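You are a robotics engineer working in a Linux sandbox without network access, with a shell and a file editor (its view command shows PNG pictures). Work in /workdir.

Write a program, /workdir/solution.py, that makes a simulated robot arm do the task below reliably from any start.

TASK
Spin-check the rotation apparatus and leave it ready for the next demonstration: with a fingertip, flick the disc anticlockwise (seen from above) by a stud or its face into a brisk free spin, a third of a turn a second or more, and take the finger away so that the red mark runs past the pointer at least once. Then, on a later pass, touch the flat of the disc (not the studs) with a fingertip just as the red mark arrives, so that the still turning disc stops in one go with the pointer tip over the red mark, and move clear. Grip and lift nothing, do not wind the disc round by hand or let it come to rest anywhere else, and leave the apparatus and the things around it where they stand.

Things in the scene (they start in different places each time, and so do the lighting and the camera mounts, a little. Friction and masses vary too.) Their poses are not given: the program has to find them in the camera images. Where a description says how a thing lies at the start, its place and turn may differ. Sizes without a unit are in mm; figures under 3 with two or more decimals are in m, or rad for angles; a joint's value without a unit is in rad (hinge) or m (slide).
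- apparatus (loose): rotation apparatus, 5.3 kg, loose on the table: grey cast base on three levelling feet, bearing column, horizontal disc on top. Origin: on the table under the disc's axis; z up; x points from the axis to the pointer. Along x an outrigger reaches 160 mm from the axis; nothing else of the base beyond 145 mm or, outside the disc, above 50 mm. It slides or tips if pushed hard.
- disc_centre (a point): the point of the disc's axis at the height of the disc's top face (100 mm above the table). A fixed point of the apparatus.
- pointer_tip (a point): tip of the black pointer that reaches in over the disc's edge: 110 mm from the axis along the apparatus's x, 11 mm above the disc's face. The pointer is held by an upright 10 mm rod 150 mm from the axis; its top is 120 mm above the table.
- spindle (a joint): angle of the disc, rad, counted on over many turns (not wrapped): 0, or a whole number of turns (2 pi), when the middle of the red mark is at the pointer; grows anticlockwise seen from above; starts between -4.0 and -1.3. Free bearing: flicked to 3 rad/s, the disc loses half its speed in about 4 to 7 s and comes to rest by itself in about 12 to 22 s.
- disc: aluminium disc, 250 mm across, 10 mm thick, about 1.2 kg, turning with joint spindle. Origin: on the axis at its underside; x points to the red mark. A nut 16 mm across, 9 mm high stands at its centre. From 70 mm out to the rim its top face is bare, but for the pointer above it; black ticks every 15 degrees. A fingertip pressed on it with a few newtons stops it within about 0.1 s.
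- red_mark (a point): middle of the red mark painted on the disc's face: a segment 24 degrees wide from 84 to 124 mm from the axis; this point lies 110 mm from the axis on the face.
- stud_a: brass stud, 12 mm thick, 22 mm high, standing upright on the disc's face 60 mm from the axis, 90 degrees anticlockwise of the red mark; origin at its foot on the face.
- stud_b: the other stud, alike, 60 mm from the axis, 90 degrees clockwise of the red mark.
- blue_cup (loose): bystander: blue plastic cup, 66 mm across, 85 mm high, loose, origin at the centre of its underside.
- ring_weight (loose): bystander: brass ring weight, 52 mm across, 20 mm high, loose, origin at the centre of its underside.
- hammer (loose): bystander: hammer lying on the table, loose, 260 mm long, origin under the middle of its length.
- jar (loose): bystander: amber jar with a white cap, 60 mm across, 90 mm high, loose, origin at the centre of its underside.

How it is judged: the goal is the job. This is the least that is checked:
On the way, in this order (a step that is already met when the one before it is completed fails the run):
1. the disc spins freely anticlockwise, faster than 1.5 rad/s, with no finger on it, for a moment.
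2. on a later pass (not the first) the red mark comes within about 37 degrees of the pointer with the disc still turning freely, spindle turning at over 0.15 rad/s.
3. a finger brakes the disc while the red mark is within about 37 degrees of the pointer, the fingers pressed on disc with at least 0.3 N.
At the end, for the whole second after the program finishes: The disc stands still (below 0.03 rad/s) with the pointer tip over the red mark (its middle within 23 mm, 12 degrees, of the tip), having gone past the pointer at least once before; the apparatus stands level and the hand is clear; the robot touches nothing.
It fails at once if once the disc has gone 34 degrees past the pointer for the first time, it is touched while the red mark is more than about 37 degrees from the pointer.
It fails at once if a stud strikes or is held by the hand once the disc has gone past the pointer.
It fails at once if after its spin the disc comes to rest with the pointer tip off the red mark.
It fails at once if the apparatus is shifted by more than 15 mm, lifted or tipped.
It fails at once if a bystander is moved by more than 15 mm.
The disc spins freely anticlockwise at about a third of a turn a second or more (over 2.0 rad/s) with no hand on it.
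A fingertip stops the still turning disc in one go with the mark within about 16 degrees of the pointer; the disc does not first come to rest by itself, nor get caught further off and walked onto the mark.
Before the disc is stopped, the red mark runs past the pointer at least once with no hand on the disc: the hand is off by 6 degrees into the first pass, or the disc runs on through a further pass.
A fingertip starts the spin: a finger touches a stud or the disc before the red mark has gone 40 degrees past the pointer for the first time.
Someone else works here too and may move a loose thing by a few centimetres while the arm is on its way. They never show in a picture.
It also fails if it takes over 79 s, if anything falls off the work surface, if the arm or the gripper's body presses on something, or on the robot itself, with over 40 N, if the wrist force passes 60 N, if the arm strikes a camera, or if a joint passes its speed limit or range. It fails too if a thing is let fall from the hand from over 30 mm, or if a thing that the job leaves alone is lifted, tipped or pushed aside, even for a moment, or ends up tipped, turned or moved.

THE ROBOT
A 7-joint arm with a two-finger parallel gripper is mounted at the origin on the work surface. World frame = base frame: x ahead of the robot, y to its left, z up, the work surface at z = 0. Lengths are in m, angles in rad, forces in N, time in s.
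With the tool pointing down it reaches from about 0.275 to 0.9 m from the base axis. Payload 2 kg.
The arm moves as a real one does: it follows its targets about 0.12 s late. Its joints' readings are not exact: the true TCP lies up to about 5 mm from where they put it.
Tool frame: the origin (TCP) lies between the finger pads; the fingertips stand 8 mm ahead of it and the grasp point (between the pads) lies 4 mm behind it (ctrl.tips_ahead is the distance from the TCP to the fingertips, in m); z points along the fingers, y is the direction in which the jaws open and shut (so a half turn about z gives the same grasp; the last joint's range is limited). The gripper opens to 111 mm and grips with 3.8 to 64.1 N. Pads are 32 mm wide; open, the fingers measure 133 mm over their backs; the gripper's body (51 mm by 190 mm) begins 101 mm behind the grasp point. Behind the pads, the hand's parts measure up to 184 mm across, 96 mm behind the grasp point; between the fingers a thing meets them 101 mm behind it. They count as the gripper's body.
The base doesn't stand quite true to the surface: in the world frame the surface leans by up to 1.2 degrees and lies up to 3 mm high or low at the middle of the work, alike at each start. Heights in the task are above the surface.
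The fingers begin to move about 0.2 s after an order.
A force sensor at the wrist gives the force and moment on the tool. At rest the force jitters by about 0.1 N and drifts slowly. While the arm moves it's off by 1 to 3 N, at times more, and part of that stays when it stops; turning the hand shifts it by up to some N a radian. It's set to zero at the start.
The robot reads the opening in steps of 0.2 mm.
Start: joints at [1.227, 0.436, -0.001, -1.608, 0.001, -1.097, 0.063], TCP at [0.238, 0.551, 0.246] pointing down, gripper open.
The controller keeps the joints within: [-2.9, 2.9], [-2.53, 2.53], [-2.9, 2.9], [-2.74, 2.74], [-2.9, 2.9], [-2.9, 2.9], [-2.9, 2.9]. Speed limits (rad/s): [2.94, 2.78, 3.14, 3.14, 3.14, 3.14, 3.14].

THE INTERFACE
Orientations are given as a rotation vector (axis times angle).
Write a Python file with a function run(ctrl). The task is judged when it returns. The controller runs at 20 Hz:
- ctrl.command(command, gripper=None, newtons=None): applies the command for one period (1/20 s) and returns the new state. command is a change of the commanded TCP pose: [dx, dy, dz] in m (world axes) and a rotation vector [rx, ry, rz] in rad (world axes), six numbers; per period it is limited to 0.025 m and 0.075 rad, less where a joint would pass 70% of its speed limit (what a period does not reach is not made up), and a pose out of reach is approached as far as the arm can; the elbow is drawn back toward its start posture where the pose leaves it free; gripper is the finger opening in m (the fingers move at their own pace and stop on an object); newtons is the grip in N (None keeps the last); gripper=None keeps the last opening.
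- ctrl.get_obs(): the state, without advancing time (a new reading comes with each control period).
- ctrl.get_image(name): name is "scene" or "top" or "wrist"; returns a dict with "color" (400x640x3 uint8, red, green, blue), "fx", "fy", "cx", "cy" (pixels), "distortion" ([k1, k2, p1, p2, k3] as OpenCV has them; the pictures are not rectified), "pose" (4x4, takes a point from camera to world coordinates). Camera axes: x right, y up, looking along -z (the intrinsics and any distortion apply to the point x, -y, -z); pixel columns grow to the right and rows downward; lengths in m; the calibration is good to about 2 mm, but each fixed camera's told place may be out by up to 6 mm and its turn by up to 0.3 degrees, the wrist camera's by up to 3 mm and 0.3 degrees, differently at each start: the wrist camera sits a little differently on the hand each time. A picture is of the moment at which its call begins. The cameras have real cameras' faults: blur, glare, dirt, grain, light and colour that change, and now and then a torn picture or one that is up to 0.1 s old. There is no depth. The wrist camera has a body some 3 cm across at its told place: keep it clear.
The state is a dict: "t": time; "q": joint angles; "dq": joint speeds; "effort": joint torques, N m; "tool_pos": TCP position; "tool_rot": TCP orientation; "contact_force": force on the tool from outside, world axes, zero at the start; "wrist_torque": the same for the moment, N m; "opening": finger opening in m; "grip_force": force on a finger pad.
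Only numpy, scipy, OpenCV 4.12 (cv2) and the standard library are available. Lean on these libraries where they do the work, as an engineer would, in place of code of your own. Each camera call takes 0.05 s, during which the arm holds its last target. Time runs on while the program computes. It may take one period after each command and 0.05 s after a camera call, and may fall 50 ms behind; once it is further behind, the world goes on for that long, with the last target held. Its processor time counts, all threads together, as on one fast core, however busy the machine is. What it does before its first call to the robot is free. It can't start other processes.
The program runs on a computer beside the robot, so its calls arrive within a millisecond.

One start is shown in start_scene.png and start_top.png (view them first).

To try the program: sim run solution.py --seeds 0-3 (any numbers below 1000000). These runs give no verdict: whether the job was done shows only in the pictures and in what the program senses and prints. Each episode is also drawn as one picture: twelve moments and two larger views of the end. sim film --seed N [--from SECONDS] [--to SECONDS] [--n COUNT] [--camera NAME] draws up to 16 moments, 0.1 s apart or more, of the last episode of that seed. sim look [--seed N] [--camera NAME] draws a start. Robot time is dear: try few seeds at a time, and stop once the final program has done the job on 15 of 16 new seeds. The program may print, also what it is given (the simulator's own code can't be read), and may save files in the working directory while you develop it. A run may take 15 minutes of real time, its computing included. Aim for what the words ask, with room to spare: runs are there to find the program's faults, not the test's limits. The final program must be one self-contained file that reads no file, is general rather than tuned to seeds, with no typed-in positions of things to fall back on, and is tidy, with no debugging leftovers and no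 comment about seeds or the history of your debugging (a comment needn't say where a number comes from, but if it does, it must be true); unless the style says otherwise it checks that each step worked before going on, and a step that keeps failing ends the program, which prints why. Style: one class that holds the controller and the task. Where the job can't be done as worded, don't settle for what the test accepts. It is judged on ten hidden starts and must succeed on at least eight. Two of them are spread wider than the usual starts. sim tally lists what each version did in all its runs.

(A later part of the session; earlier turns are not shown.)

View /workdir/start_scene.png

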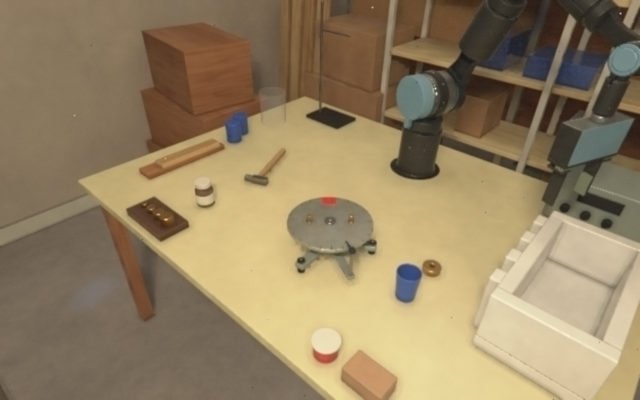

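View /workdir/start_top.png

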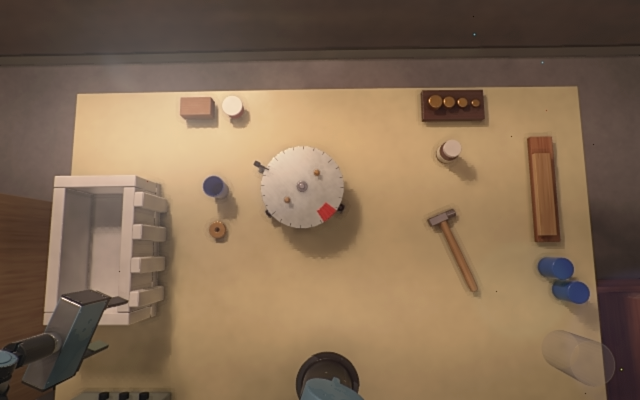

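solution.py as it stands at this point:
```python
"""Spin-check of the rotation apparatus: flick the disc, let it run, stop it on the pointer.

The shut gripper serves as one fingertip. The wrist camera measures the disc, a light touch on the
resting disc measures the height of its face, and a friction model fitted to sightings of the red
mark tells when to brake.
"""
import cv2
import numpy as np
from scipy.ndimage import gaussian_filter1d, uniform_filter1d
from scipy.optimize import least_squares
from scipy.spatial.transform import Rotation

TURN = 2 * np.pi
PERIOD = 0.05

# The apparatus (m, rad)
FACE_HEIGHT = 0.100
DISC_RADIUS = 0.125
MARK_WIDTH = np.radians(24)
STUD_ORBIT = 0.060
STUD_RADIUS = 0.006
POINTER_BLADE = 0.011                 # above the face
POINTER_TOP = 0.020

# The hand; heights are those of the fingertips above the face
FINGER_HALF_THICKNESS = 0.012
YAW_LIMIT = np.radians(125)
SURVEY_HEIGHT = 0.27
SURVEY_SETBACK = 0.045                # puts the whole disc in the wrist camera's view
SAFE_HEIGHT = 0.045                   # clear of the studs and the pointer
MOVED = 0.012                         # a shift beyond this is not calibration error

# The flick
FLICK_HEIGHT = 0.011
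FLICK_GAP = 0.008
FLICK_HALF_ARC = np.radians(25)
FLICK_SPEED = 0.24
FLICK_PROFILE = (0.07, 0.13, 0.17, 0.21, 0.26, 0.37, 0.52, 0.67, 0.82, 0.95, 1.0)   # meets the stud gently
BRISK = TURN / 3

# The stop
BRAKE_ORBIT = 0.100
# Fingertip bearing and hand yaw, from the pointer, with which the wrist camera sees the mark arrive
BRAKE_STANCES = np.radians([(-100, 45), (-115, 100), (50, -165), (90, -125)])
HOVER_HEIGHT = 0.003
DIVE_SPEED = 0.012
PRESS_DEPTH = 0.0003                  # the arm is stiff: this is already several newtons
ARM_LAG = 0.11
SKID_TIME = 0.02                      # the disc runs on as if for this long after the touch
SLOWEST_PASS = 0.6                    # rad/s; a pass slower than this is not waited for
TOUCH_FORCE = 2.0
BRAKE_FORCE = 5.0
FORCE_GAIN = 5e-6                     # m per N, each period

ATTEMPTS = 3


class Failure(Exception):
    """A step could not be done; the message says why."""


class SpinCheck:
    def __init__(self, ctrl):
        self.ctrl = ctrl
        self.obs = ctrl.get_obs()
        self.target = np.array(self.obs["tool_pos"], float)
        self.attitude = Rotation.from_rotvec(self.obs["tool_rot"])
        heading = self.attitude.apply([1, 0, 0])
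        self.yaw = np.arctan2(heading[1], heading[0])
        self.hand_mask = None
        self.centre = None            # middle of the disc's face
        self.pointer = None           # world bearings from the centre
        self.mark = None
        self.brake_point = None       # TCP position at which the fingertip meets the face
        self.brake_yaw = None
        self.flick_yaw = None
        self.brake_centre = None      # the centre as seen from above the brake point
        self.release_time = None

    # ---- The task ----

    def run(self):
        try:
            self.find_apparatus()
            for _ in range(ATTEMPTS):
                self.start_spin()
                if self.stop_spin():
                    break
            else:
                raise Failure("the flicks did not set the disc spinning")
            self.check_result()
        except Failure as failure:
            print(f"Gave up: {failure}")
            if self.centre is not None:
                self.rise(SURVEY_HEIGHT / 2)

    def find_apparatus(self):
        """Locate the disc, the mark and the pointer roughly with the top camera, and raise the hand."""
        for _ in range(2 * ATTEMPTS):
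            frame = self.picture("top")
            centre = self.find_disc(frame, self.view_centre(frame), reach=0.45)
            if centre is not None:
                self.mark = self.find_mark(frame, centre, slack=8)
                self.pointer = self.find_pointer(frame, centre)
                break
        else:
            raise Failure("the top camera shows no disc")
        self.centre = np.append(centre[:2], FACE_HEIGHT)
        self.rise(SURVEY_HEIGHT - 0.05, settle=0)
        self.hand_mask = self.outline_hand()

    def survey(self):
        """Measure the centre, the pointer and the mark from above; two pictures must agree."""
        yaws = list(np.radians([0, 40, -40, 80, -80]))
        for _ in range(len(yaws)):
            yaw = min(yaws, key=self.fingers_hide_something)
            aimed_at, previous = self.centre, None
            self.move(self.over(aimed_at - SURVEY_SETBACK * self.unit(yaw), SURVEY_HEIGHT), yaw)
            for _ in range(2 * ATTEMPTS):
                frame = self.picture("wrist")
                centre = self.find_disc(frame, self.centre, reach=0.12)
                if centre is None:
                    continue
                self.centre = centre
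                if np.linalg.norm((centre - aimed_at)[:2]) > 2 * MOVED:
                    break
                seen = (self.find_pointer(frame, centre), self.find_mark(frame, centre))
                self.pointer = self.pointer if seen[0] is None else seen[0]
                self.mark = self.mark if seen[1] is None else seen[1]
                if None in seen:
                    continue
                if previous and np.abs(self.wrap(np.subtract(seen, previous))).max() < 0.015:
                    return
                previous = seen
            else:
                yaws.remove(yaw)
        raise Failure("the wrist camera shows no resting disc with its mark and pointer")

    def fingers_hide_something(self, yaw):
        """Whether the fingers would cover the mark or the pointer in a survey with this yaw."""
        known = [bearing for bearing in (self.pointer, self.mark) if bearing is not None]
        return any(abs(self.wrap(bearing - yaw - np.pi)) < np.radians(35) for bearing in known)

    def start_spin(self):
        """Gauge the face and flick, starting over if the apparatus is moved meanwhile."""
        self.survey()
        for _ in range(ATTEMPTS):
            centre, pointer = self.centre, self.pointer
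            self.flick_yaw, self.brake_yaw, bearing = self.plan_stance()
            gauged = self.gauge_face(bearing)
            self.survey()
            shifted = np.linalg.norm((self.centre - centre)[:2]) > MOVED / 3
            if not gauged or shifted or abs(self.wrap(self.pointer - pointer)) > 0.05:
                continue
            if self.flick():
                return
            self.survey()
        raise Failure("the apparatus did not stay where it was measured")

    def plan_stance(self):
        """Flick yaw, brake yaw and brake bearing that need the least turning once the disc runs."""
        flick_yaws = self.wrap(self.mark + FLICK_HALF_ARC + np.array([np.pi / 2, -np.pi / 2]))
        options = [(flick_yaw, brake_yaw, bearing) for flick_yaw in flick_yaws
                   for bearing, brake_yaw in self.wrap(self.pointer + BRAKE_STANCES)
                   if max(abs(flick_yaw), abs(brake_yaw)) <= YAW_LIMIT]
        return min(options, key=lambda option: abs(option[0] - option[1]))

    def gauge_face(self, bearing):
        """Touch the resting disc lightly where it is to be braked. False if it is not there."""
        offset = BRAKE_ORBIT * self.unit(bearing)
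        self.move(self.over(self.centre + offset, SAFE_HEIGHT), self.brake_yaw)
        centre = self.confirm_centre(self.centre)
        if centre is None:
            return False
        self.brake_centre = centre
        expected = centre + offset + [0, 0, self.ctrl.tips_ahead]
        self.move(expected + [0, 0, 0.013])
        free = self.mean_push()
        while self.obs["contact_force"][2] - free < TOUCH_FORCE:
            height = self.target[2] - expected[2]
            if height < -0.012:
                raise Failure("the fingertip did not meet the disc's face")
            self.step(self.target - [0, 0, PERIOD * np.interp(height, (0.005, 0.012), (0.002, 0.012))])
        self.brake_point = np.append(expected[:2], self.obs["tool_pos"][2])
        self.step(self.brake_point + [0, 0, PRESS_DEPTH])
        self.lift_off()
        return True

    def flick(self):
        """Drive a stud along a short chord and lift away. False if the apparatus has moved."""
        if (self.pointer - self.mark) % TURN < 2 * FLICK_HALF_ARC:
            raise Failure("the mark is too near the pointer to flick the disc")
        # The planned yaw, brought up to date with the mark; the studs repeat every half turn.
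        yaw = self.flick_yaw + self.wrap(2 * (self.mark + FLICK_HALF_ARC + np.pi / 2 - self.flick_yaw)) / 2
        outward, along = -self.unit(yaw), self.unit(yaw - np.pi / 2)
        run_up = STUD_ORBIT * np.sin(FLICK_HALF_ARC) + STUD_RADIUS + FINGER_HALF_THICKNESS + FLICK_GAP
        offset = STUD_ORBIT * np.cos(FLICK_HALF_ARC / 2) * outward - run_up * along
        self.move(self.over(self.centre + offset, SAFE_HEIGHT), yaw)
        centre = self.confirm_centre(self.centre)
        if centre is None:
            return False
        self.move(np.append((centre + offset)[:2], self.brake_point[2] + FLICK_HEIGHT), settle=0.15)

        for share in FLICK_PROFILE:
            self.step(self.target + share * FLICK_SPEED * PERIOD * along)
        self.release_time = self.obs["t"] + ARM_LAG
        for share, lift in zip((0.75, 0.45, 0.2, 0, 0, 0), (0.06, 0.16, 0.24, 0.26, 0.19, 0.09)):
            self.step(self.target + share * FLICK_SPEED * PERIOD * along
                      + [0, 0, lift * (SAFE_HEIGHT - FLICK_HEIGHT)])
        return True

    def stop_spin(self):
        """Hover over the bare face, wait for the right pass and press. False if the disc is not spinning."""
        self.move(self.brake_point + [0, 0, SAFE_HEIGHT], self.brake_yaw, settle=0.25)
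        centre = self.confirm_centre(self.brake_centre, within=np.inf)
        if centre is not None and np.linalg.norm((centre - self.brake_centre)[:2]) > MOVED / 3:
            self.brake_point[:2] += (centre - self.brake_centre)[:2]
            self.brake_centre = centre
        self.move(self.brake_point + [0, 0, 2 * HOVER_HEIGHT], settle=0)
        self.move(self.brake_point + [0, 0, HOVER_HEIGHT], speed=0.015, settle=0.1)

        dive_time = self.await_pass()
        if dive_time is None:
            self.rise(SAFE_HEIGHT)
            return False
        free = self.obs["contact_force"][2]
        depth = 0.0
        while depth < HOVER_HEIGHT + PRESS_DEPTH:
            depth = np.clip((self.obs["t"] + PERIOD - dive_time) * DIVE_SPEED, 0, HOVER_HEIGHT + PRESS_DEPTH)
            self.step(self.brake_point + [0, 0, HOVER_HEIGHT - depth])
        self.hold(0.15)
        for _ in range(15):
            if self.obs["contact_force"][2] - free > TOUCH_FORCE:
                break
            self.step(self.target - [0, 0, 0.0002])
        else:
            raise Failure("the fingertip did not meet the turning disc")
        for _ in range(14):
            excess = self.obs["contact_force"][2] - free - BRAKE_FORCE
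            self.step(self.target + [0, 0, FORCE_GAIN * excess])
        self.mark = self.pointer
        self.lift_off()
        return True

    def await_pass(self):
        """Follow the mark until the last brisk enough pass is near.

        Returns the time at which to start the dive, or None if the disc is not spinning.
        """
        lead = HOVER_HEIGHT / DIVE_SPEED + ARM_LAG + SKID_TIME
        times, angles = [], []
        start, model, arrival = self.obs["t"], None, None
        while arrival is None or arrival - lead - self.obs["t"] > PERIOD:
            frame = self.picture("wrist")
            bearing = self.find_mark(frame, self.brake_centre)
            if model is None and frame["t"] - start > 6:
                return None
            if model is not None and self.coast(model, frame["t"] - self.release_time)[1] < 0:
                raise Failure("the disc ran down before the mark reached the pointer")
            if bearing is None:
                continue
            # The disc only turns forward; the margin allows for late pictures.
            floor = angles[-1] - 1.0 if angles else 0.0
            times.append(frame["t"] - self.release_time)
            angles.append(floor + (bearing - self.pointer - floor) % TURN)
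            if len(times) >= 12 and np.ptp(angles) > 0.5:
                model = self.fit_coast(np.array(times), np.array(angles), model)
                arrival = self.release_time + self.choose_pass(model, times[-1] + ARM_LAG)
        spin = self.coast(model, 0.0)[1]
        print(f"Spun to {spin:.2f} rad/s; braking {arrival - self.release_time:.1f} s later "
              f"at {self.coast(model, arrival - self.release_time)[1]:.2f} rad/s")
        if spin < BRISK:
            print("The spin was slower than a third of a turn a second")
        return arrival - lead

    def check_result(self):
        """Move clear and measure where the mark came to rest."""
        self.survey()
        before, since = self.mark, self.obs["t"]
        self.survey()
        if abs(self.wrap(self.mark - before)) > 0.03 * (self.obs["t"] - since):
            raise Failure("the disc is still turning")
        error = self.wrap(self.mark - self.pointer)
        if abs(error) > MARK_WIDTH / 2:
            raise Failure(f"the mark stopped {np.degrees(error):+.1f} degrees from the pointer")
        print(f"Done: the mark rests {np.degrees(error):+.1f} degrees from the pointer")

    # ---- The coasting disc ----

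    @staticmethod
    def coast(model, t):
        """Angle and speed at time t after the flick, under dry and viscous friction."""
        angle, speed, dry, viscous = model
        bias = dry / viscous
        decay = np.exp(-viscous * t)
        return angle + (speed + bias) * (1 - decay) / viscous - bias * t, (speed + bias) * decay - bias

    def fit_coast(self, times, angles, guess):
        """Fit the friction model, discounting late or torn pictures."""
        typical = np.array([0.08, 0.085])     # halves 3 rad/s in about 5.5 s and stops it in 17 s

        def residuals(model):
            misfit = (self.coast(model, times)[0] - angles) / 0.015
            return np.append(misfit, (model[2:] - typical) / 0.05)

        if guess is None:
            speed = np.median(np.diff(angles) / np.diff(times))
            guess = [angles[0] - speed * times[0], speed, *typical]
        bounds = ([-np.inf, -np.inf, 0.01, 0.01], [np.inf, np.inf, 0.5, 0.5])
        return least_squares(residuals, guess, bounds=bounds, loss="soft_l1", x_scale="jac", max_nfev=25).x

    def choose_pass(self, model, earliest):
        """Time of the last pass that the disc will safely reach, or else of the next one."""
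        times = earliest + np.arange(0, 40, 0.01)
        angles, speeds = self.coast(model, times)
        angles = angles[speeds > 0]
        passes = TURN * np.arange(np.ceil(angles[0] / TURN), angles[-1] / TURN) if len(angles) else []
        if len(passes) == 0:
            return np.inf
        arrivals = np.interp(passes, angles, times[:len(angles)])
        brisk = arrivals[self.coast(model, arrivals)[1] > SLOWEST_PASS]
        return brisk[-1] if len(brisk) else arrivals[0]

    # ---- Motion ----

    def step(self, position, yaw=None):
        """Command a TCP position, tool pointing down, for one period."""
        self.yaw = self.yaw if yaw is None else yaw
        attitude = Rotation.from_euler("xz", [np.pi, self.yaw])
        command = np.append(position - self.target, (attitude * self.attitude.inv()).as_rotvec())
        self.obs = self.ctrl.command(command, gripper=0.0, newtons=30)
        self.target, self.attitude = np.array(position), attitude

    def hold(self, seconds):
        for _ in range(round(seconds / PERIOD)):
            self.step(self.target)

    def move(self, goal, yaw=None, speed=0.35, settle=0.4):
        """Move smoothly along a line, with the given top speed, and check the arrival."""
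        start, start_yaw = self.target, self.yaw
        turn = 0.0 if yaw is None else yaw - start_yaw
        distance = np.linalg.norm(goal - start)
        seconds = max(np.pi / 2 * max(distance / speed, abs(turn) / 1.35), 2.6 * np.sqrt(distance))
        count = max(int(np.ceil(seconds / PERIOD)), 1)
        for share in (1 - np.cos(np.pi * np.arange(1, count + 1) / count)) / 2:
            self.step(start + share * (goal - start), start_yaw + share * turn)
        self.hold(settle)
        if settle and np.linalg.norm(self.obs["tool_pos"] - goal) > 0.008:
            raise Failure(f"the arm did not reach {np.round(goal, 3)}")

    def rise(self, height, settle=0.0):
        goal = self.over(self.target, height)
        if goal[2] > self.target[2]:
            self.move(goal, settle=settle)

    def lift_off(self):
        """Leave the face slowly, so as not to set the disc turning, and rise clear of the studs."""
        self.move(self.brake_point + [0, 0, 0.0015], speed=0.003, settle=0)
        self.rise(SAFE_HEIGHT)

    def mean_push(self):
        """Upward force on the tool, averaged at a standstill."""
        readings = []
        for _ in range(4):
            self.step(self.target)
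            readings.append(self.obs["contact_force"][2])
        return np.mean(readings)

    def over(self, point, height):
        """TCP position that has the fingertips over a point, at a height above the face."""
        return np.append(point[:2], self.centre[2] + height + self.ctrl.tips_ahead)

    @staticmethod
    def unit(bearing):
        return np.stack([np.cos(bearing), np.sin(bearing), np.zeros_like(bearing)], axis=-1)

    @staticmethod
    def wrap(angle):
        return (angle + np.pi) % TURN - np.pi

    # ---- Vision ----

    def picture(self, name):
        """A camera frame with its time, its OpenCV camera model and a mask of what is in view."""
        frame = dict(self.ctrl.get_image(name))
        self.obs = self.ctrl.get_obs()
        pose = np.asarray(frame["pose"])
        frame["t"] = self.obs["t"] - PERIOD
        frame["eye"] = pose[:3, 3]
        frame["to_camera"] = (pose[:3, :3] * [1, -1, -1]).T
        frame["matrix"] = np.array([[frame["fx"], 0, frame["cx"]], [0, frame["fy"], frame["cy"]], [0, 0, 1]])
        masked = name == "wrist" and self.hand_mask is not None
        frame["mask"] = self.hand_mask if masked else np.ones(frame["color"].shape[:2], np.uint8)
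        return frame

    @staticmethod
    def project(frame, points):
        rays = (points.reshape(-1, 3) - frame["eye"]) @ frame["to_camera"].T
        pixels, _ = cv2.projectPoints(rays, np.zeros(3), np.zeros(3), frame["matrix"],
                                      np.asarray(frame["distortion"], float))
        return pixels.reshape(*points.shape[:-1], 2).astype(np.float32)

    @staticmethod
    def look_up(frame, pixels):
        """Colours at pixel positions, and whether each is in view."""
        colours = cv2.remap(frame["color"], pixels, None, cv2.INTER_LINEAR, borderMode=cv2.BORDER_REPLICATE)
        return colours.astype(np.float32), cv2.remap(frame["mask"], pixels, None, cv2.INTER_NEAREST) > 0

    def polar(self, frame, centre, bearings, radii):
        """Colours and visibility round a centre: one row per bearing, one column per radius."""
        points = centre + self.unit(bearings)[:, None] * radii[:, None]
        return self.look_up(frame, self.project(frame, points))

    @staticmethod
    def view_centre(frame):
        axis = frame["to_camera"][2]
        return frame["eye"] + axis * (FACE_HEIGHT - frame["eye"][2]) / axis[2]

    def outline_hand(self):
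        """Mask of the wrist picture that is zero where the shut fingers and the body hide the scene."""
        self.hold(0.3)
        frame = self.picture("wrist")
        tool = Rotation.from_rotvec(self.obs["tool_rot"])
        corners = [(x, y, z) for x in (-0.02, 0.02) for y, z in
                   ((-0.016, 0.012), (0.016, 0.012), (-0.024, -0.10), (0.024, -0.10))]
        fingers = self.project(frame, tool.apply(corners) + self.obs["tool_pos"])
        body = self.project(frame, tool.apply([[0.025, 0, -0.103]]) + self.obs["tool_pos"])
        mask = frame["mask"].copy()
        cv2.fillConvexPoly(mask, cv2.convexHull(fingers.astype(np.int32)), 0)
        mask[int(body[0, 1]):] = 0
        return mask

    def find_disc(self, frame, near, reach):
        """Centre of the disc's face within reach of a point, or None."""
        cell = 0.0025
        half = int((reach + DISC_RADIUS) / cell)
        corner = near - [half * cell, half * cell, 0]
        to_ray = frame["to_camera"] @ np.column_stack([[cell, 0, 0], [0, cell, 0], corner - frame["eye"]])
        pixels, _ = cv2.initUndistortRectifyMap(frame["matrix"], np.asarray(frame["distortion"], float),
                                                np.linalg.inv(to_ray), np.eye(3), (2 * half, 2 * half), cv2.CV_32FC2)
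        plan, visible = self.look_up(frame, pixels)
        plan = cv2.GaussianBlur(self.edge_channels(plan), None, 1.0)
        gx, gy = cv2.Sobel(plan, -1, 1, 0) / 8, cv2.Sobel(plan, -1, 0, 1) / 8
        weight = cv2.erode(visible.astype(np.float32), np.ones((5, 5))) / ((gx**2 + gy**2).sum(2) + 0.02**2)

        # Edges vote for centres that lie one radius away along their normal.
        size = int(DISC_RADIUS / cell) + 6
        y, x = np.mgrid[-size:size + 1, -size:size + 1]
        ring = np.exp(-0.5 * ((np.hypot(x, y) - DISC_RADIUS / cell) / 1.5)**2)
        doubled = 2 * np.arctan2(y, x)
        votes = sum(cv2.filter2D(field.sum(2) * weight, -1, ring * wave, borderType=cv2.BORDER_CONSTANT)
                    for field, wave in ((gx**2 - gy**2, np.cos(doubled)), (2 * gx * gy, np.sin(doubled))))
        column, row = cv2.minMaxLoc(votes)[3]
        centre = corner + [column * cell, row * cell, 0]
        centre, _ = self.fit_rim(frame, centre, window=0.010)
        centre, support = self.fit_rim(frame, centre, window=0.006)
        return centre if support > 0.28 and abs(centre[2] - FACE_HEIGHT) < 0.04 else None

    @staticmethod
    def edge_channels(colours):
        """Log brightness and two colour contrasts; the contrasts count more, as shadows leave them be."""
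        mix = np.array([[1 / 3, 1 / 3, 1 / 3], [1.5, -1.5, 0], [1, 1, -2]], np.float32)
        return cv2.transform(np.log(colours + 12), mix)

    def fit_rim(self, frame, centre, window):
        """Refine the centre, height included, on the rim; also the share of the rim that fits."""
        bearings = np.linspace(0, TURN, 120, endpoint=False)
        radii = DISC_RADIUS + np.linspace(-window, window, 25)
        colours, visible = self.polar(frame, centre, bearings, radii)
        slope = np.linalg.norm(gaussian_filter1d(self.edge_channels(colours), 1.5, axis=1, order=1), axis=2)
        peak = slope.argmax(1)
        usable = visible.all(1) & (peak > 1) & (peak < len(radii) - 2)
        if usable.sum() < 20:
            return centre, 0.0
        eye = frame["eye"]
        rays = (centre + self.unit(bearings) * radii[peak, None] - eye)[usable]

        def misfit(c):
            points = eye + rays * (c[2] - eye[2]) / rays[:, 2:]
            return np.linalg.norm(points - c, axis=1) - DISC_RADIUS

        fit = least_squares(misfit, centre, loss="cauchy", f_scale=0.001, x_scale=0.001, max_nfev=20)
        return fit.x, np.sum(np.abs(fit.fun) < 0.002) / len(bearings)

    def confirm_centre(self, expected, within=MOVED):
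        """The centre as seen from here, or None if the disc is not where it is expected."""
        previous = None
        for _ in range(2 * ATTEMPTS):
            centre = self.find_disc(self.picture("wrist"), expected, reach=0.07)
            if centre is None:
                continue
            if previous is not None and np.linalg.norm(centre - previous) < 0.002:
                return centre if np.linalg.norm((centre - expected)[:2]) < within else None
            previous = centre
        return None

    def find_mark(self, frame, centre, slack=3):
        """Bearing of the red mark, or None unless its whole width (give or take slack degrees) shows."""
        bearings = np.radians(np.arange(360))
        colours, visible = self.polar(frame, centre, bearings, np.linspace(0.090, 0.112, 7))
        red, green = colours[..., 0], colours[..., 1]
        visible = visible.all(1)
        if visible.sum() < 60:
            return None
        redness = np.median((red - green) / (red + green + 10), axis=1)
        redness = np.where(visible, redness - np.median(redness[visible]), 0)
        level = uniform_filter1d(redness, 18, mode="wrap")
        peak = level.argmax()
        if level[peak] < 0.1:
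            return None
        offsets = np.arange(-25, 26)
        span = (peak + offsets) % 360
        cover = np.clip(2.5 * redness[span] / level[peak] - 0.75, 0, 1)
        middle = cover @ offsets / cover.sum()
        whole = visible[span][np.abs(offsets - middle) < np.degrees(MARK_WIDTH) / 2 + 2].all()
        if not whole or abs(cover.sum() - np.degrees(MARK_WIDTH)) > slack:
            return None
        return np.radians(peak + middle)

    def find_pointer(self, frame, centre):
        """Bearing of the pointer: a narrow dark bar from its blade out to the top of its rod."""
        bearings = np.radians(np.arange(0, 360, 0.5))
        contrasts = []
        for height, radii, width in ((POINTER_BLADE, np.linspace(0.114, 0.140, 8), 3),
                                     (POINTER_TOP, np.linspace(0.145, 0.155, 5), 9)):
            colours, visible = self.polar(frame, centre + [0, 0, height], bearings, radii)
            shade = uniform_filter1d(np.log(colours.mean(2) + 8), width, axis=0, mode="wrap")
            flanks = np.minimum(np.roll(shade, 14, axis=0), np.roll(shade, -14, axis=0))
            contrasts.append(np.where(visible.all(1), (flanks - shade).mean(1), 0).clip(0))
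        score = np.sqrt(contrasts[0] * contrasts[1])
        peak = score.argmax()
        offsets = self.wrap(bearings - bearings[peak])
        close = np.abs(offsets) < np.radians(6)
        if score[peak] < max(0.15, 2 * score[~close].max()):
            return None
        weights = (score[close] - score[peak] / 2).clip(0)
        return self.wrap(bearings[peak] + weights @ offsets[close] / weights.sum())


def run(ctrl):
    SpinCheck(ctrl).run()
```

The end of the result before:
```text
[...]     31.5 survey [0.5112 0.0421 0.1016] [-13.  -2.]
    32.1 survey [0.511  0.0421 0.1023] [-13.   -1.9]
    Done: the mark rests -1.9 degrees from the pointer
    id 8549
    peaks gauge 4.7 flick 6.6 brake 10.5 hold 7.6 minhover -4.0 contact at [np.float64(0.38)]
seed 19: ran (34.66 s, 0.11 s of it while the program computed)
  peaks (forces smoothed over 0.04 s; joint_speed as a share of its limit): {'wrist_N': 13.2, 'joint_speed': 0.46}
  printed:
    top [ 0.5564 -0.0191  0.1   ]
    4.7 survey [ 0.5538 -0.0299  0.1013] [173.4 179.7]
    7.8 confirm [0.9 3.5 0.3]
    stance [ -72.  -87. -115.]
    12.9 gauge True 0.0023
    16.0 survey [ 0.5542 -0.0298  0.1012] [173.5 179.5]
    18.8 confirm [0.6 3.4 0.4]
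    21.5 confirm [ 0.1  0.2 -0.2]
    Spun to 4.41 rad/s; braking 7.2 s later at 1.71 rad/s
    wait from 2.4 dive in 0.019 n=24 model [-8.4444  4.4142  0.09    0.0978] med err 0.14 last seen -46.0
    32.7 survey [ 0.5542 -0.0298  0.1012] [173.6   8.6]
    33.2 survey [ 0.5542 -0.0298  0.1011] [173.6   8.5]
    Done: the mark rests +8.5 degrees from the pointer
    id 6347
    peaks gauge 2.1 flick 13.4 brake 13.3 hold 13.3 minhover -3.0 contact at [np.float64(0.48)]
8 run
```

```bash
cd /workdir; cat > an4.py <<'E'
import pickle,numpy as np,sys
np.set_printoptions(precision=2,suppress=True,linewidth=150)
for k in sys.argv[1:]:
    D=pickle.load(open(f'd/{k}.pkl','rb'));print(k)
    for o,p in D['L']:
        if -.1<o['t']-D['dive']<.85: print(round(o['t']-D['dive'],2),((p-D['bp'])*1e3)[2].round(2),(o['tool_pos']-D['bp'])*1e3,o['contact_force'],o['dq'][[1,3,5]]*100)
E
python3 an4.py 6347 4656 0300
```

```text
6347
0.03 2.63 [ 0.02 -0.07  3.04] [ 0.04 -0.11 -0.16] [ 0.08 -0.07  0.14]
0.08 2.03 [ 0.09 -0.14  3.02] [ 0.08 -0.28  0.17] [ 0.08 -0.22  1.13]
0.13 1.43 [ 0.16 -0.09  2.89] [ 0.18 -0.47 -0.08] [ 0.27 -0.78  1.7 ]
0.18 0.83 [0.19 0.2  2.61] [-0.1  -0.18 -0.09] [ 0.23 -1.42  2.11]
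0.23 0.23 [0.22 0.47 2.27] [ 0.1  -0.42  0.03] [ 0.29 -1.34  2.63]
0.28 -0.3 [0.27 0.61 1.84] [ 0.09 -0.17 -0.24] [ 0.51 -1.43  2.55]
0.33 -0.3 [0.28 0.55 1.26] [-0.15 -0.24 -0.03] [ 1.05 -1.25  2.16]
0.38 -0.3 [0.21 0.39 0.65] [-0.11  0.1  -0.12] [ 1.1  -1.12  1.28]
0.43 -0.3 [0.09 0.22 0.17] [ 0.09  0.01 -0.43] [ 0.3  -0.91  0.25]
0.48 -0.5 [-0.37  0.32 -0.07] [-5.94  5.03  9.13] [-0.53 -0.7  -3.94]
0.53 -0.48 [ 0.03  0.04 -0.08] [-0.72 -0.05  7.64] [ 0.07 -0.38  1.96]
0.58 -0.46 [ 0.43 -0.23 -0.09] [-0.43  0.42  8.51] [-0.04  0.01  0.67]
0.63 -0.45 [ 0.57 -0.33 -0.11] [-0.34  0.4  10.87] [-0.14  0.18 -0.12]
0.68 -0.42 [ 0.68 -0.4  -0.14] [-0.92  0.52 13.3 ] [-0.1  -0.03  0.22]
0.73 -0.37 [ 0.77 -0.46 -0.13] [-0.7   0.2  12.51] [-0.48 -0.04  0.22]
0.78 -0.34 [ 0.85 -0.52 -0.1 ] [-1.27 -0.15 10.14] [-0.35 -0.07  0.25]
0.83 -0.31 [ 0.92 -0.56 -0.1 ] [-1.04 -0.17 10.3 ] [-0.27 -0.15  0.11]
4656
0.01 2.86 [ 0.12 -0.03  3.16] [-0.35  0.38  0.21] [0.17 0.27 0.06]
0.06 2.26 [ 0.13 -0.04  3.15] [-0.37  0.37  0.29] [ 0.02 -0.34  0.37]
0.11 1.66 [ 0.2  -0.    3.07] [-0.18  0.37  0.12] [ 0.39 -0.73  1.37]
0.16 1.06 [0.22 0.12 2.74] [-0.47  0.24  0.44] [ 0.87 -1.17  2.1 ]
0.21 0.46 [0.18 0.25 2.18] [-0.51  0.17  0.6 ] [ 1.48 -1.16  2.27]
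0.26 -0.14 [0.11 0.3  1.48] [-0.14  0.4   0.21] [ 1.75 -1.25  2.27]
0.31 -0.3 [0.05 0.24 0.74] [-0.08  0.11  0.29] [ 1.57 -1.3   2.31]
0.36 -0.3 [-0.03  0.13  0.06] [-0.06  0.27  0.51] [ 1.35 -0.73  0.33]
0.41 -0.3 [-0.34  0.08 -0.09] [ 0.8   2.04 11.27] [0.08 0.19 3.67]
0.46 -0.3 [ 0.5   0.14 -0.07] [0.36 1.   8.82] [-0.14 -0.49  2.72]
0.51 -0.28 [ 0.69  0.15 -0.09] [-0.59  1.36 10.55] [ 0.03 -0.12 -0.35]
0.56 -0.26 [ 0.74  0.16 -0.11] [-0.67  1.32 11.68] [-0.1   0.33  0.08]
0.61 -0.22 [ 0.8   0.17 -0.11] [-1.13  1.4  12.87] [-0.36  0.16 -0.11]
0.66 -0.18 [ 0.85  0.17 -0.12] [-1.14  1.62 13.87] [-0.14 -0.1   0.07]
0.71 -0.14 [ 0.9   0.18 -0.14] [-1.24  1.51 15.12] [-0.19 -0.06  0.16]
0.76 -0.09 [ 0.96  0.18 -0.13] [-1.31  1.39 13.97] [-0.4   0.12 -0.06]
0.81 -0.05 [ 1.01  0.18 -0.11] [-1.05  1.36 12.35] [-0.24  0.01 -0.21]
0300
0.03 2.58 [ 0.01 -0.1   2.9 ] [-0.09 -0.2   0.21] [-0.12 -0.12 -0.24]
0.08 1.98 [ 0.09 -0.01  2.85] [-0.19 -0.22  0.12] [0.31 0.07 0.85]
0.13 1.38 [ 0.21 -0.08  2.63] [-0.22 -0.09  0.4 ] [1.13 0.65 1.7 ]
0.18 0.78 [ 0.22 -0.45  2.22] [-0.23 -0.32 -0.03] [1.78 0.45 1.93]
0.23 0.18 [ 0.1  -0.81  1.61] [-0.24 -0.45  0.46] [2.37 0.04 1.9 ]
0.28 -0.3 [-0.03 -0.91  0.9 ] [-0.2  -0.15  0.23] [2.13 0.37 2.  ]
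0.33 -0.3 [-0.1  -0.78  0.2 ] [ 0.01 -0.09  0.1 ] [2.14 0.04 1.67]
0.38 -0.3 [ 0.4  -0.37 -0.07] [-1.67  0.67  7.76] [ 1.35  2.92 -0.44]
0.43 -0.3 [ 0.72 -0.15 -0.02] [0.27 0.11 2.78] [0.75 1.02 0.17]
0.48 -0.31 [ 0.66 -0.18 -0.  ] [ 0.1  -0.21  2.42] [ 0.28  0.43 -0.09]
0.53 -0.33 [ 0.49 -0.29 -0.02] [ 0.   -0.47  3.1 ] [0.45 0.44 0.06]
0.58 -0.34 [ 0.4  -0.35 -0.02] [ 0.08 -0.67  2.95] [ 0.3   0.54 -0.1 ]
0.63 -0.35 [ 0.36 -0.37 -0.02] [ 0.07 -0.85  3.  ] [ 0.39  0.91 -0.11]
0.68 -0.36 [ 0.37 -0.38 -0.02] [ 0.01 -0.99  3.35] [0.58 0.72 0.16]
0.73 -0.37 [ 0.4  -0.35 -0.03] [-0.08 -0.92  3.77] [ 0.5   0.9  -0.16]
0.78 -0.37 [ 0.42 -0.32 -0.04] [ 0.08 -1.16  4.04] [0.38 1.1  0.1 ]
0.83 -0.38 [ 0.45 -0.32 -0.04] [ 0.06 -1.08  4.25] [0.26 0.56 0.15]
```

```bash
cd /workdir; python3 - <<'E'
s=open('solution.py').read()
def rep(a,b):
    global s
    assert s.count(a)==1,a
    s=s.replace(a,b)
rep("DIVE_SPEED = 0.012\n","DIVE_SPEED = 0.015\nDIVE_GAIN = 0.7                       # makes up for sticking joints\n")
rep("SKID_TIME = 0.02 ","SKID_TIME = 0.01 ")
a=s.index('''        free = self.obs["contact_force"][2]
        depth = 0.0'''); b=s.index("    def await_pass")
s=s[:a]+'''        self.press(dive_time)
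        self.mark = self.pointer
        self.lift_off()
        return True

    def press(self, dive_time):
        """Dive onto the face on schedule, feel on if it is not met, then hold a light push."""
        depth = HOVER_HEIGHT + PRESS_DEPTH
        times = dive_time + np.cumsum([0, depth / DIVE_SPEED, ARM_LAG, 0.6])
        heights = self.brake_point[2] + np.array([HOVER_HEIGHT, -PRESS_DEPTH, -PRESS_DEPTH, -HOVER_HEIGHT])
        free = self.obs["contact_force"][2]
        while self.obs["contact_force"][2] - free < TOUCH_FORCE:
            now = self.obs["t"]
            if now > times[-1] + ARM_LAG:
                raise Failure("the fingertip did not meet the turning disc")
            due, planned = np.interp([now - ARM_LAG, now + PERIOD], times, heights)
            behind = max(self.obs["tool_pos"][2] - due, 0)
            self.step(np.append(self.brake_point[:2], planned - DIVE_GAIN * behind))
        self.step(np.append(self.brake_point[:2], self.obs["tool_pos"][2] - PRESS_DEPTH / 2))
        self.hold(0.1)
        for _ in range(14):
            excess = self.obs["contact_force"][2] - free - BRAKE_FORCE
            self.step(self.target + [0, 0, FORCE_GAIN * excess])

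'''+s[b:]
rep("self.choose_pass(model, times[-1] + ARM_LAG)","self.choose_pass(model, times[-1], lead)")
a=s.index("    def choose_pass"); b=s.index("    # ---- Motion")
s=s[:a]+'''    def choose_pass(self, model, now, lead):
        """Time of the last brisk enough pass; failing that the next that leaves time to dive, or any."""
        times = now + np.arange(0, 40, 0.01)
        angles, speeds = self.coast(model, times)
        times, angles = times[speeds > 0], angles[speeds > 0]
        passes = TURN * np.arange(np.ceil(angles[0] / TURN), angles[-1] / TURN) if len(angles) else []
        if len(passes) == 0:
            return np.inf
        arrivals = np.interp(passes, angles, times)
        timely = arrivals[arrivals > now + lead]
        brisk = timely[self.coast(model, timely)[1] > SLOWEST_PASS]
        return np.concatenate([brisk[::-1], timely, arrivals])[0]

'''+s[b:]
rep("""        centre = self.confirm_centre(self.centre)
        if centre is None:
            return False
        self.brake_centre""","""        centre = self.confirm_centre(self.centre, within=2 * MOVED)
        if centre is None:
            return False
        self.brake_centre""")
rep("""        centre = self.confirm_centre(self.centre)
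""","""        centre = self.confirm_centre(self.brake_centre, within=MOVED)
""")
rep("expected, within=MOVED):","expected, within):")
open('solution.py','w').write(s)
E
rm d/[0-9]*.pkl; cat solution.py dbg_tail.py > dbg.py; (sim run dbg.py --seeds 19; sim run dbg.py --seeds 13; sim run dbg.py --seeds 20-23) | grep -v "drawn"
```

```text
seed 19: ran (34.79 s, 0.14 s of it while the program computed)
  peaks (forces smoothed over 0.04 s; joint_speed as a share of its limit): {'wrist_N': 13.23, 'joint_speed': 0.46}
  printed:
    top [ 0.5564 -0.0191  0.1   ]
    4.7 survey [ 0.5537 -0.03    0.1014] [173.4 179.6]
    7.8 confirm [1.  3.4 0.3]
    stance [ -72.  -87. -115.]
    13.0 gauge True 0.0022
    16.1 survey [ 0.5543 -0.0298  0.1011] [173.5 179.6]
    18.9 confirm [ 0.1  0.2 -0.1]
    21.6 confirm [ 0.1  0.5 -0.4]
    Spun to 4.39 rad/s; braking 7.2 s later at 1.70 rad/s
    wait from 2.4 dive in 0.036 n=25 model [-8.4145  4.3927  0.0992  0.094 ] med err 0.17 last seen -41.0
    32.9 survey [ 0.5543 -0.0297  0.101 ] [173.6   5.8]
    33.4 survey [ 0.5542 -0.0298  0.1012] [173.6   5.8]
    Done: the mark rests +5.8 degrees from the pointer
    id 6347
    peaks gauge 2.4 flick 12.9 brake 13.6 hold 9.4 minhover -3.0 contact at [np.float64(0.41)]
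1 run
seed 13: ran (45.73 s, 0.28 s of it while the program computed)
  peaks (forces smoothed over 0.04 s; joint_speed as a share of its limit): {'wrist_N': 12.83, 'joint_speed': 0.45}
  printed:
    top [0.603  0.0713 0.1   ]
    4.5 survey [0.6042 0.061  0.1026] [168.3 142.9]
    7.7 confirm [-5.5  5.3  1. ]
    stance [-114.  -92. -115.]
    13.7 gauge True 0.0007
    16.9 survey [0.6047 0.0614 0.1023] [168.5 142.8]
    20.5 confirm [ 0.9  1.3 -0.6]
    23.0 confirm [ 0.2  0.3 -0.2]
    Spun to 4.59 rad/s; braking 16.4 s later at 0.57 rad/s
    wait from 2.2 dive in 0.012 n=93 model [-2.8896  4.5899  0.0513  0.0926] med err 0.15 last seen -13.0
    43.6 survey [0.6046 0.0614 0.103 ] [168.4  -0.3]
    44.2 survey [0.6047 0.0613 0.103 ] [168.4  -0.3]
    Done: the mark rests -0.3 degrees from the pointer
    id 3008
    peaks gauge 3.1 flick 10.3 brake 12.5 hold 10.5 minhover -3.7 contact at [np.float64(0.34)]
1 run
seed 20: ran (32.61 s, 0.11 s of it while the program computed)
  peaks (forces smoothed over 0.04 s; joint_speed as a share of its limit): {'wrist_N': 24.59, 'joint_speed': 0.42}
  printed:
    top [0.557  0.0348 0.1   ]
    4.3 survey [0.5586 0.0342 0.1021] [  80.1 -165.7]
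    6.0 confirm [1.4 1.2 2.3]
    stance [ 29. -45.  90.]
    13.2 gauge True -0.0016
    15.1 survey [0.5588 0.0343 0.1023] [  80.1 -165.6]
    16.8 confirm [ 0.3 -1.4 -0.6]
    20.2 confirm [ 0.1 -0.2  0. ]
    Spun to 4.54 rad/s; braking 8.6 s later at 1.11 rad/s
    wait from 3.1 dive in 0.035 n=30 model [-8.595   4.5409  0.0117  0.1574] med err 0.15 last seen -27.0
    30.6 survey [0.5587 0.0343 0.1024] [80.  -0.2]
    31.2 survey [0.5588 0.0343 0.1023] [80.  -0.1]
    Done: the mark rests -0.1 degrees from the pointer
    id 5099
    peaks gauge 10.4 flick 5.5 brake 26.2 hold 17.3 minhover -3.1 contact at [np.float64(0.37)]
seed 21: ran (30.46 s, 0.11 s of it while the program computed)
  peaks (forces smoothed over 0.04 s; joint_speed as a share of its limit): {'wrist_N': 7.1, 'joint_speed': 0.48}
  printed:
    top [0.6159 0.0074 0.1   ]
    4.5 survey [ 0.6124 -0.0042  0.1016] [-165.4 -131.5]
    6.4 confirm [2.5 2.1 0.3]
    stance [-2. 30. 50.]
    11.8 gauge True 0.0018
    13.8 survey [ 0.613  -0.0042  0.1014] [-165.3 -132.5]
    15.5 confirm [-1.1 -1.1  1.3]
    18.1 confirm [ 0.2 -0.3  0.3]
    Spun to 4.33 rad/s; braking 7.4 s later at 1.58 rad/s
    wait from 2.2 dive in 0.024 n=33 model [-7.7786  4.3343  0.0411  0.1205] med err 0.22 last seen -37.0
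    28.5 survey [ 0.613  -0.0043  0.1017] [-165.4   -0. ]
    29.1 survey [ 0.6129 -0.0044  0.1011] [-165.5   -0. ]
    Done: the mark rests -0.0 degrees from the pointer
    id 4116
    peaks gauge 3.4 flick 6.9 brake 6.8 hold 4.8 minhover -3.8 contact at [np.float64(0.33)]
seed 22: ran (31.87 s, 0.12 s of it while the program computed)
  peaks (forces smoothed over 0.04 s; joint_speed as a share of its limit): {'wrist_N': 8.08, 'joint_speed': 0.49}
  printed:
    top [ 0.5504 -0.0285  0.1   ]
    4.5 survey [ 0.5533 -0.0311  0.1005] [ -10.8 -157.9]
    6.5 confirm [ 0.9 -0.5  0.2]
    stance [ -54.   34. -100.]
    11.4 gauge True 0.0026
    13.5 survey [ 0.5535 -0.0309  0.101 ] [ -11.1 -158.4]
    15.3 confirm [-1.2  2.7  0.5]
    19.0 confirm [0.2 0.  0.1]
    Spun to 4.33 rad/s; braking 9.0 s later at 0.94 rad/s
    wait from 3.4 dive in 0.009 n=43 model [-8.2361  4.3323  0.0687  0.1331] med err 0.1 last seen -36.0
    29.8 survey [ 0.5538 -0.0325  0.1001] [-11.   -0.4]
    30.4 survey [ 0.5539 -0.0325  0.1001] [-10.9  -0.3]
    Done: the mark rests -0.3 degrees from the pointer
    id 8166
    peaks gauge 3.5 flick 7.3 brake 11.7 hold 6.4 minhover -3.7 contact at [np.float64(0.34)]
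seed 23: ran (37.35 s, 0.15 s of it while the program computed)
  peaks (forces smoothed over 0.04 s; joint_speed as a share of its limit): {'wrist_N': 13.63, 'joint_speed': 0.46}
  printed:
    top [0.6034 0.0735 0.1   ]
    4.2 survey [0.6047 0.0723 0.1034] [  81.5 -128.7]
    6.5 confirm [1.2 3.8 2.1]
    stance [-112.  -83.   50.]
    13.9 gauge True -0.0022
    16.1 survey [0.6051 0.0727 0.1032] [  81.5 -128.9]
    18.9 confirm [ 0.6  2.2 -1.4]
    21.4 confirm [ 0.2  0.6 -0. ]
    Spun to 4.61 rad/s; braking 10.6 s later at 1.09 rad/s
    wait from 2.2 dive in 0.011 n=63 model [-7.7276  4.6129  0.0433  0.1152] med err 0.4 last seen -25.0
    35.4 survey [0.6052 0.0727 0.1035] [81.5 -0.2]
    35.9 survey [0.6052 0.0726 0.1035] [81.4 -0.1]
    Done: the mark rests -0.1 degrees from the pointer
    id 0083
    peaks gauge 4.5 flick 10.3 brake 17.5 hold 7.5 minhover -4.0 contact at [np.float64(0.34)]
4 run
```

```bash
cd /workdir; cat > an5.py <<'E'
import pickle,numpy as np,glob
from solution import *
np.set_printoptions(precision=3,suppress=True,linewidth=170)
S=SpinCheck.__new__(SpinCheck)
def fit2(t,a,g,pri=(.03,.04),loss='cauchy',h=.01):
    def r(m):
        return np.r_[(S.coast(m[:4],t)[0]+m[4]*np.cos(a)+m[5]*np.sin(a)-a)/.005,(m[2:4]-[.08,.1])/pri,m[4:]/h]
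    return least_squares(r,np.r_[g,0,0],loss=loss,x_scale='jac').x
def spd(m,A):
    tt=np.arange(0,40,.005);an,sp=S.coast(m[:4],tt);ok=(sp>0)&(an>A);return round(float(sp[ok][0]),2) if ok.any() else 0
for k in glob.glob('d/[0-9]*.pkl'):
    D=pickle.load(open(k,'rb'));t,a,m=D['fit']
    A=np.ceil(a[-1]/TURN)*TURN
    u=a<A-TURN-.3; g=None
    for n in range(12,u.sum()+1): g=S.fit_coast(t[:n],a[:n],g)
    m2=fit2(t,a,m)
    print(k,m[2:],m2[2:],'final',spd(m,A),spd(m2,A),'early',u.sum(),g is not None and (spd(g,A),spd(fit2(t[u],a[u],g),A)))
    if '5099' in k or '0083' in k:
        print(np.c_[t,np.degrees(S.wrap(a)),np.degrees(a-S.coast(m,t)[0])].round(1).T)
E
python3 an5.py
```

```text
d/6347.pkl [0.099 0.094] [ 0.081  0.103 -0.006 -0.016] final 1.7 1.7 early 11 False
d/8166.pkl [0.069 0.133] [0.071 0.131 0.003 0.006] final 0.94 0.95 early 11 False
d/0083.pkl [0.043 0.115] [ 0.062  0.106  0.002 -0.011] final 1.09 1.07 early 33 (1.1, 1.02)
[[  2.3   2.3   2.4   2.4   3.3   3.4   3.4   3.5   3.5   3.6   3.6   3.7   3.7   3.8   3.8   4.3   4.4   4.4   4.5   4.5   4.6   5.7   5.8   5.8   5.9   5.9   6.
    6.    6.1   6.1   6.2   6.2   6.3   6.3   6.4   6.4   6.5   7.2   7.2   7.3   7.3   7.4   7.4   7.5   7.5   9.4   9.4   9.5   9.5   9.6   9.6   9.7   9.7   9.8
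    9.8   9.9   9.9  10.   10.   10.1  10.1  10.2  10.2]
 [ 83.4  93.  102.7 112.3 -81.5 -73.  -64.5 -56.1 -47.7 -39.4 -31.  -22.8 -14.7  -6.5   1.6  79.3  86.8  94.1 101.6 109.  116.2 -85.3 -79.  -72.8 -66.7 -60.6 -54.5
  -48.4 -42.4 -36.5 -30.6 -24.7 -18.9 -13.   -7.2  -1.6  -3.4  79.6  84.7  89.8  94.8  99.9 104.8 109.8 114.6 -84.1 -80.5 -76.8 -73.  -69.6 -65.9 -62.4 -58.9 -55.3
  -51.9 -48.4 -44.9 -41.6 -38.1 -34.9 -31.5 -28.1 -24.9]
 [  0.1  -0.1  -0.3  -0.4   0.6   0.6   0.5   0.4   0.3   0.3   0.2   0.1   0.1  -0.   -0.   -0.8  -0.9  -1.   -1.1  -1.1  -1.2   0.6   0.6   0.5   0.5   0.4   0.4
    0.4   0.4   0.3   0.3   0.3   0.2   0.2   0.2   0.1  -7.4  -0.4  -0.4  -0.4  -0.5  -0.5  -0.5  -0.6  -0.7   0.6   0.5   0.4   0.5   0.3   0.3   0.2   0.1   0.2
   -0.    0.   -0.1  -0.2  -0.1  -0.3  -0.3  -0.3  -0.4]]
d/5099.pkl [0.012 0.157] [ 0.079  0.122  0.009 -0.002] final 1.11 1.07 early 6 False
[[  3.1   3.1   4.3   4.4   4.4   4.5   4.5   4.6   4.6   4.7   4.7   4.8   4.8   4.9   4.9   5.    5.    5.7   5.8   5.8   5.9   5.9   6.    6.    8.    8.    8.1
    8.1   8.2   8.2]
 [141.3 149.1 -39.3 -32.8 -26.4 -20.1 -13.7  -7.5  -1.2   4.8  10.9  16.9  22.9  28.7  34.7  40.6  46.4 122.4 127.4 132.4 137.4 142.4 147.4 152.4 -43.8 -40.3 -36.9
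  -33.5 -30.1 -26.7]
 [ -0.2  -0.3   0.    0.1   0.1   0.1   0.2   0.2   0.2   0.1   0.1   0.1   0.1   0.    0.1   0.1   0.1  -0.2  -0.2  -0.3  -0.3  -0.3  -0.3  -0.2   0.2   0.2   0.1
    0.   -0.   -0. ]]
d/3008.pkl [0.051 0.093] [ 0.052  0.092 -0.001 -0.015] final 0.57 0.57 early 47 (0.68, 0.55)
d/4116.pkl [0.041 0.12 ] [ 0.077  0.105 -0.001 -0.009] final 1.58 1.56 early 13 (1.6, 1.48)
```

```bash
cd /workdir; python3 - <<'E'
s=open('solution.py').read()
def rep(a,b):
    global s
    assert s.count(a)==1,a
    s=s.replace(a,b)
rep("SLOWEST_PASS = 0.6 ","SLOWEST_PASS = 0.7 ")
rep("angle, speed, dry, viscous = model\n","angle, speed, dry, viscous = model[:4]\n")
a=s.index("    def fit_coast"); b=s.index("    def choose_pass")
s=s[:a]+'''    def fit_coast(self, times, angles, guess):
        """Fit the friction model, discounting late or torn pictures.

        The last two parameters take up the once-a-turn error that comes of a slightly wrong centre.
        """
        typical = np.array([0.08, 0.11, 0, 0])
        spread = np.array([0.03, 0.03, 0.01, 0.01])
        ripple = self.unit(angles)[:, :2]

        def residuals(model):
            misfit = self.coast(model, times)[0] + ripple @ model[4:] - angles
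            return np.append(misfit / 0.005, (model[2:] - typical) / spread)

        if guess is None:
            speed = np.median(np.diff(angles) / np.diff(times))
            guess = [angles[0] - speed * times[0], speed, *typical]
        bounds = ([-np.inf, -np.inf, 0.01, 0.01, -0.1, -0.1], [np.inf, np.inf, 0.5, 0.5, 0.1, 0.1])
        return least_squares(residuals, guess, bounds=bounds, loss="soft_l1", x_scale="jac", max_nfev=40).x

'''+s[b:]
rep("len(times) >= 12 and np.ptp(angles) > 0.5","len(times) >= 6 and np.ptp(angles) > 0.4")
open('solution.py','w').write(s)
E
cat > an6.py <<'E'
import pickle,numpy as np,glob,time
from solution import *
np.set_printoptions(precision=3,suppress=True,linewidth=170)
S=SpinCheck.__new__(SpinCheck)
rng=np.random.default_rng(0)
def arr(m,A):
    tt=np.arange(0,40,.002);an,sp=S.coast(m,tt);ok=(sp>0)&(an>A);return (tt[ok][0],sp[ok][0]) if ok.any() else (0,0)
for k in glob.glob('d/[0-9]*.pkl'):
    D=pickle.load(open(k,'rb'));t,a0,m=D['fit']
    A=np.ceil(a0[-1]/TURN)*TURN; ta=arr(m,A)[0]
    for stale in (0,.15,.15,.15):
        a=a0-S.coast(m,t)[1]*rng.uniform(.03,.1,len(t))*(rng.random(len(t))<stale)
        g=None;e=None;mx=0
        for n in range(6,len(t)+1):
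            t0=time.process_time();g=S.fit_coast(t[:n],a[:n],g);mx=max(mx,time.process_time()-t0)
            if a0[n-1]<A-TURN-.3:e=arr(g,A)[1]
        print(k,stale,g[1:],'early',e and round(e,2),'final',round(arr(g,A)[1],2),'deg',np.degrees(S.coast(g,ta)[0]-A).round(1),'cpu',round(mx,3))
E
python3 an6.py
cat > inj_tail.py <<'E'

class Inj(Dbg):
    n=0
    def find_apparatus(s):
        super().find_apparatus(); s.centre=s.centre+[.04,-.03,0]
    def survey(s):
        super().survey(); s.n+=1
        if s.n==1: s.centre=s.centre+[-.03,.02,0]; print('inject 1')
    def flick(s):
        if s.n==3:
            d=np.array([.02,.025,0]); s.centre=s.centre+d; s.brake_centre=s.brake_centre+d; s.brake_point=s.brake_point+d; print('inject 2')
        return super().flick()
Dbg=Inj
E
cat solution.py dbg_tail.py inj_tail.py > dbg.py; sim run dbg.py --seeds 24
```

```text
d/6347.pkl 0 [ 4.463  0.077  0.104 -0.006 -0.015] early 1.47 final 1.7 deg -0.5 cpu 0.013
d/6347.pkl 0.15 [ 4.448  0.079  0.103 -0.005 -0.017] early 1.47 final 1.7 deg -0.6 cpu 0.012
d/6347.pkl 0.15 [ 4.461  0.079  0.104 -0.005 -0.014] early 1.58 final 1.7 deg -0.6 cpu 0.012
d/6347.pkl 0.15 [ 4.455  0.077  0.104 -0.006 -0.012] early 1.46 final 1.7 deg -0.4 cpu 0.012
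d/8166.pkl 0 [4.293 0.073 0.13  0.003 0.007] early 1.15 final 0.94 deg 0.4 cpu 0.012
d/8166.pkl 0.15 [4.277 0.079 0.127 0.003 0.005] early 1.27 final 0.94 deg -0.2 cpu 0.012
d/8166.pkl 0.15 [4.303 0.071 0.131 0.002 0.006] early 1.15 final 0.95 deg 0.4 cpu 0.012
d/8166.pkl 0.15 [4.289 0.074 0.129 0.003 0.007] early 1.16 final 0.94 deg 0.3 cpu 0.012
d/0083.pkl 0 [ 4.546  0.062  0.106  0.002 -0.011] early 1.03 final 1.07 deg -1.0 cpu 0.012
d/0083.pkl 0.15 [ 4.547  0.061  0.107  0.003 -0.011] early 1.05 final 1.07 deg -1.1 cpu 0.012
d/0083.pkl 0.15 [ 4.541  0.063  0.106  0.    -0.012] early 1.02 final 1.07 deg -1.1 cpu 0.012
d/0083.pkl 0.15 [ 4.554  0.058  0.108  0.    -0.012] early 0.8 final 1.08 deg -0.9 cpu 0.011
d/5099.pkl 0 [ 4.28   0.078  0.122  0.009 -0.002] early 1.16 final 1.07 deg -1.2 cpu 0.011
d/5099.pkl 0.15 [4.25  0.083 0.119 0.011 0.002] early 2.04 final 1.07 deg -1.2 cpu 0.012
d/5099.pkl 0.15 [ 4.309  0.075  0.124  0.009 -0.004] early 1.25 final 1.07 deg -1.3 cpu 0.011
d/5099.pkl 0.15 [ 4.274  0.08   0.121  0.008 -0.004] early 1.16 final 1.07 deg -1.4 cpu 0.01
d/3008.pkl 0 [ 4.587  0.052  0.092 -0.002 -0.016] early 0.64 final 0.57 deg -0.5 cpu 0.012
d/3008.pkl 0.15 [ 4.59   0.051  0.093 -0.002 -0.014] early 0.62 final 0.57 deg -0.4 cpu 0.012
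d/3008.pkl 0.15 [ 4.587  0.051  0.093 -0.001 -0.013] early 0.65 final 0.57 deg -0.5 cpu 0.012
d/3008.pkl 0.15 [ 4.595  0.051  0.093 -0.002 -0.016] early 0.67 final 0.57 deg -0.5 cpu 0.011
d/4116.pkl 0 [ 4.267  0.074  0.106 -0.001 -0.009] early 1.47 final 1.56 deg -0.5 cpu 0.011
d/4116.pkl 0.15 [ 4.254  0.073  0.106  0.    -0.013] early 1.51 final 1.57 deg -0.7 cpu 0.011
d/4116.pkl 0.15 [ 4.264  0.075  0.106 -0.001 -0.009] early 1.39 final 1.56 deg -0.6 cpu 0.011
d/4116.pkl 0.15 [ 4.268  0.073  0.107 -0.002 -0.008] early 1.44 final 1.56 deg -0.5 cpu 0.011
seed 24: ran (50.82 s, 0.17 s of it while the program computed)
  peaks (forces smoothed over 0.04 s; joint_speed as a share of its limit): {'wrist_N': 18.29, 'joint_speed': 0.41}
  printed:
    top [0.6274 0.0159 0.1   ]
    6.0 survey [0.635  0.0062 0.1002] [ -67.1 -141.5]
    inject 1
    7.8 confirm None
    stance [  86.   33. -115.]
    7.8 gauge False False
    10.5 survey [0.6351 0.0062 0.1001] [ -67.1 -141.5]
    12.3 confirm [1.  0.9 2.8]
    stance [  86.   33. -115.]
    18.3 gauge True 0.0005
    20.1 survey [0.6352 0.0063 0.1003] [ -67.1 -141.5]
    inject 2
    21.9 confirm None
    24.6 survey [0.6352 0.0062 0.1002] [ -67.1 -141.5]
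    26.4 confirm [0.9 0.9 2.6]
    stance [  86.   33. -115.]
    32.3 gauge True 0.0005
    34.1 survey [0.6352 0.0062 0.1002] [ -67.1 -141.4]
    35.9 confirm [-1.9 -1.1 -0.6]
    38.8 confirm [-0.1 -0.1 -0.1]
    Spun to 4.27 rad/s; braking 7.6 s later at 1.48 rad/s
    wait from 2.6 dive in 0.022 n=28 model [-7.7941  4.2664  0.0808  0.1069 -0.0149  0.0052] med err 0.79 last seen -35.0
    48.8 survey [0.6372 0.0059 0.101 ] [-66.9   3.5]
    49.4 survey [0.6372 0.006  0.1011] [-66.9   3.4]
    Done: the mark rests +3.4 degrees from the pointer
    id 7248
    peaks gauge 4.2 flick 8.5 brake 20.2 hold 14.1 minhover -3.1 contact at [np.float64(0.38)]
seed 24 drawn, picture: /workdir/pics/film_28_24.png
1 run
```

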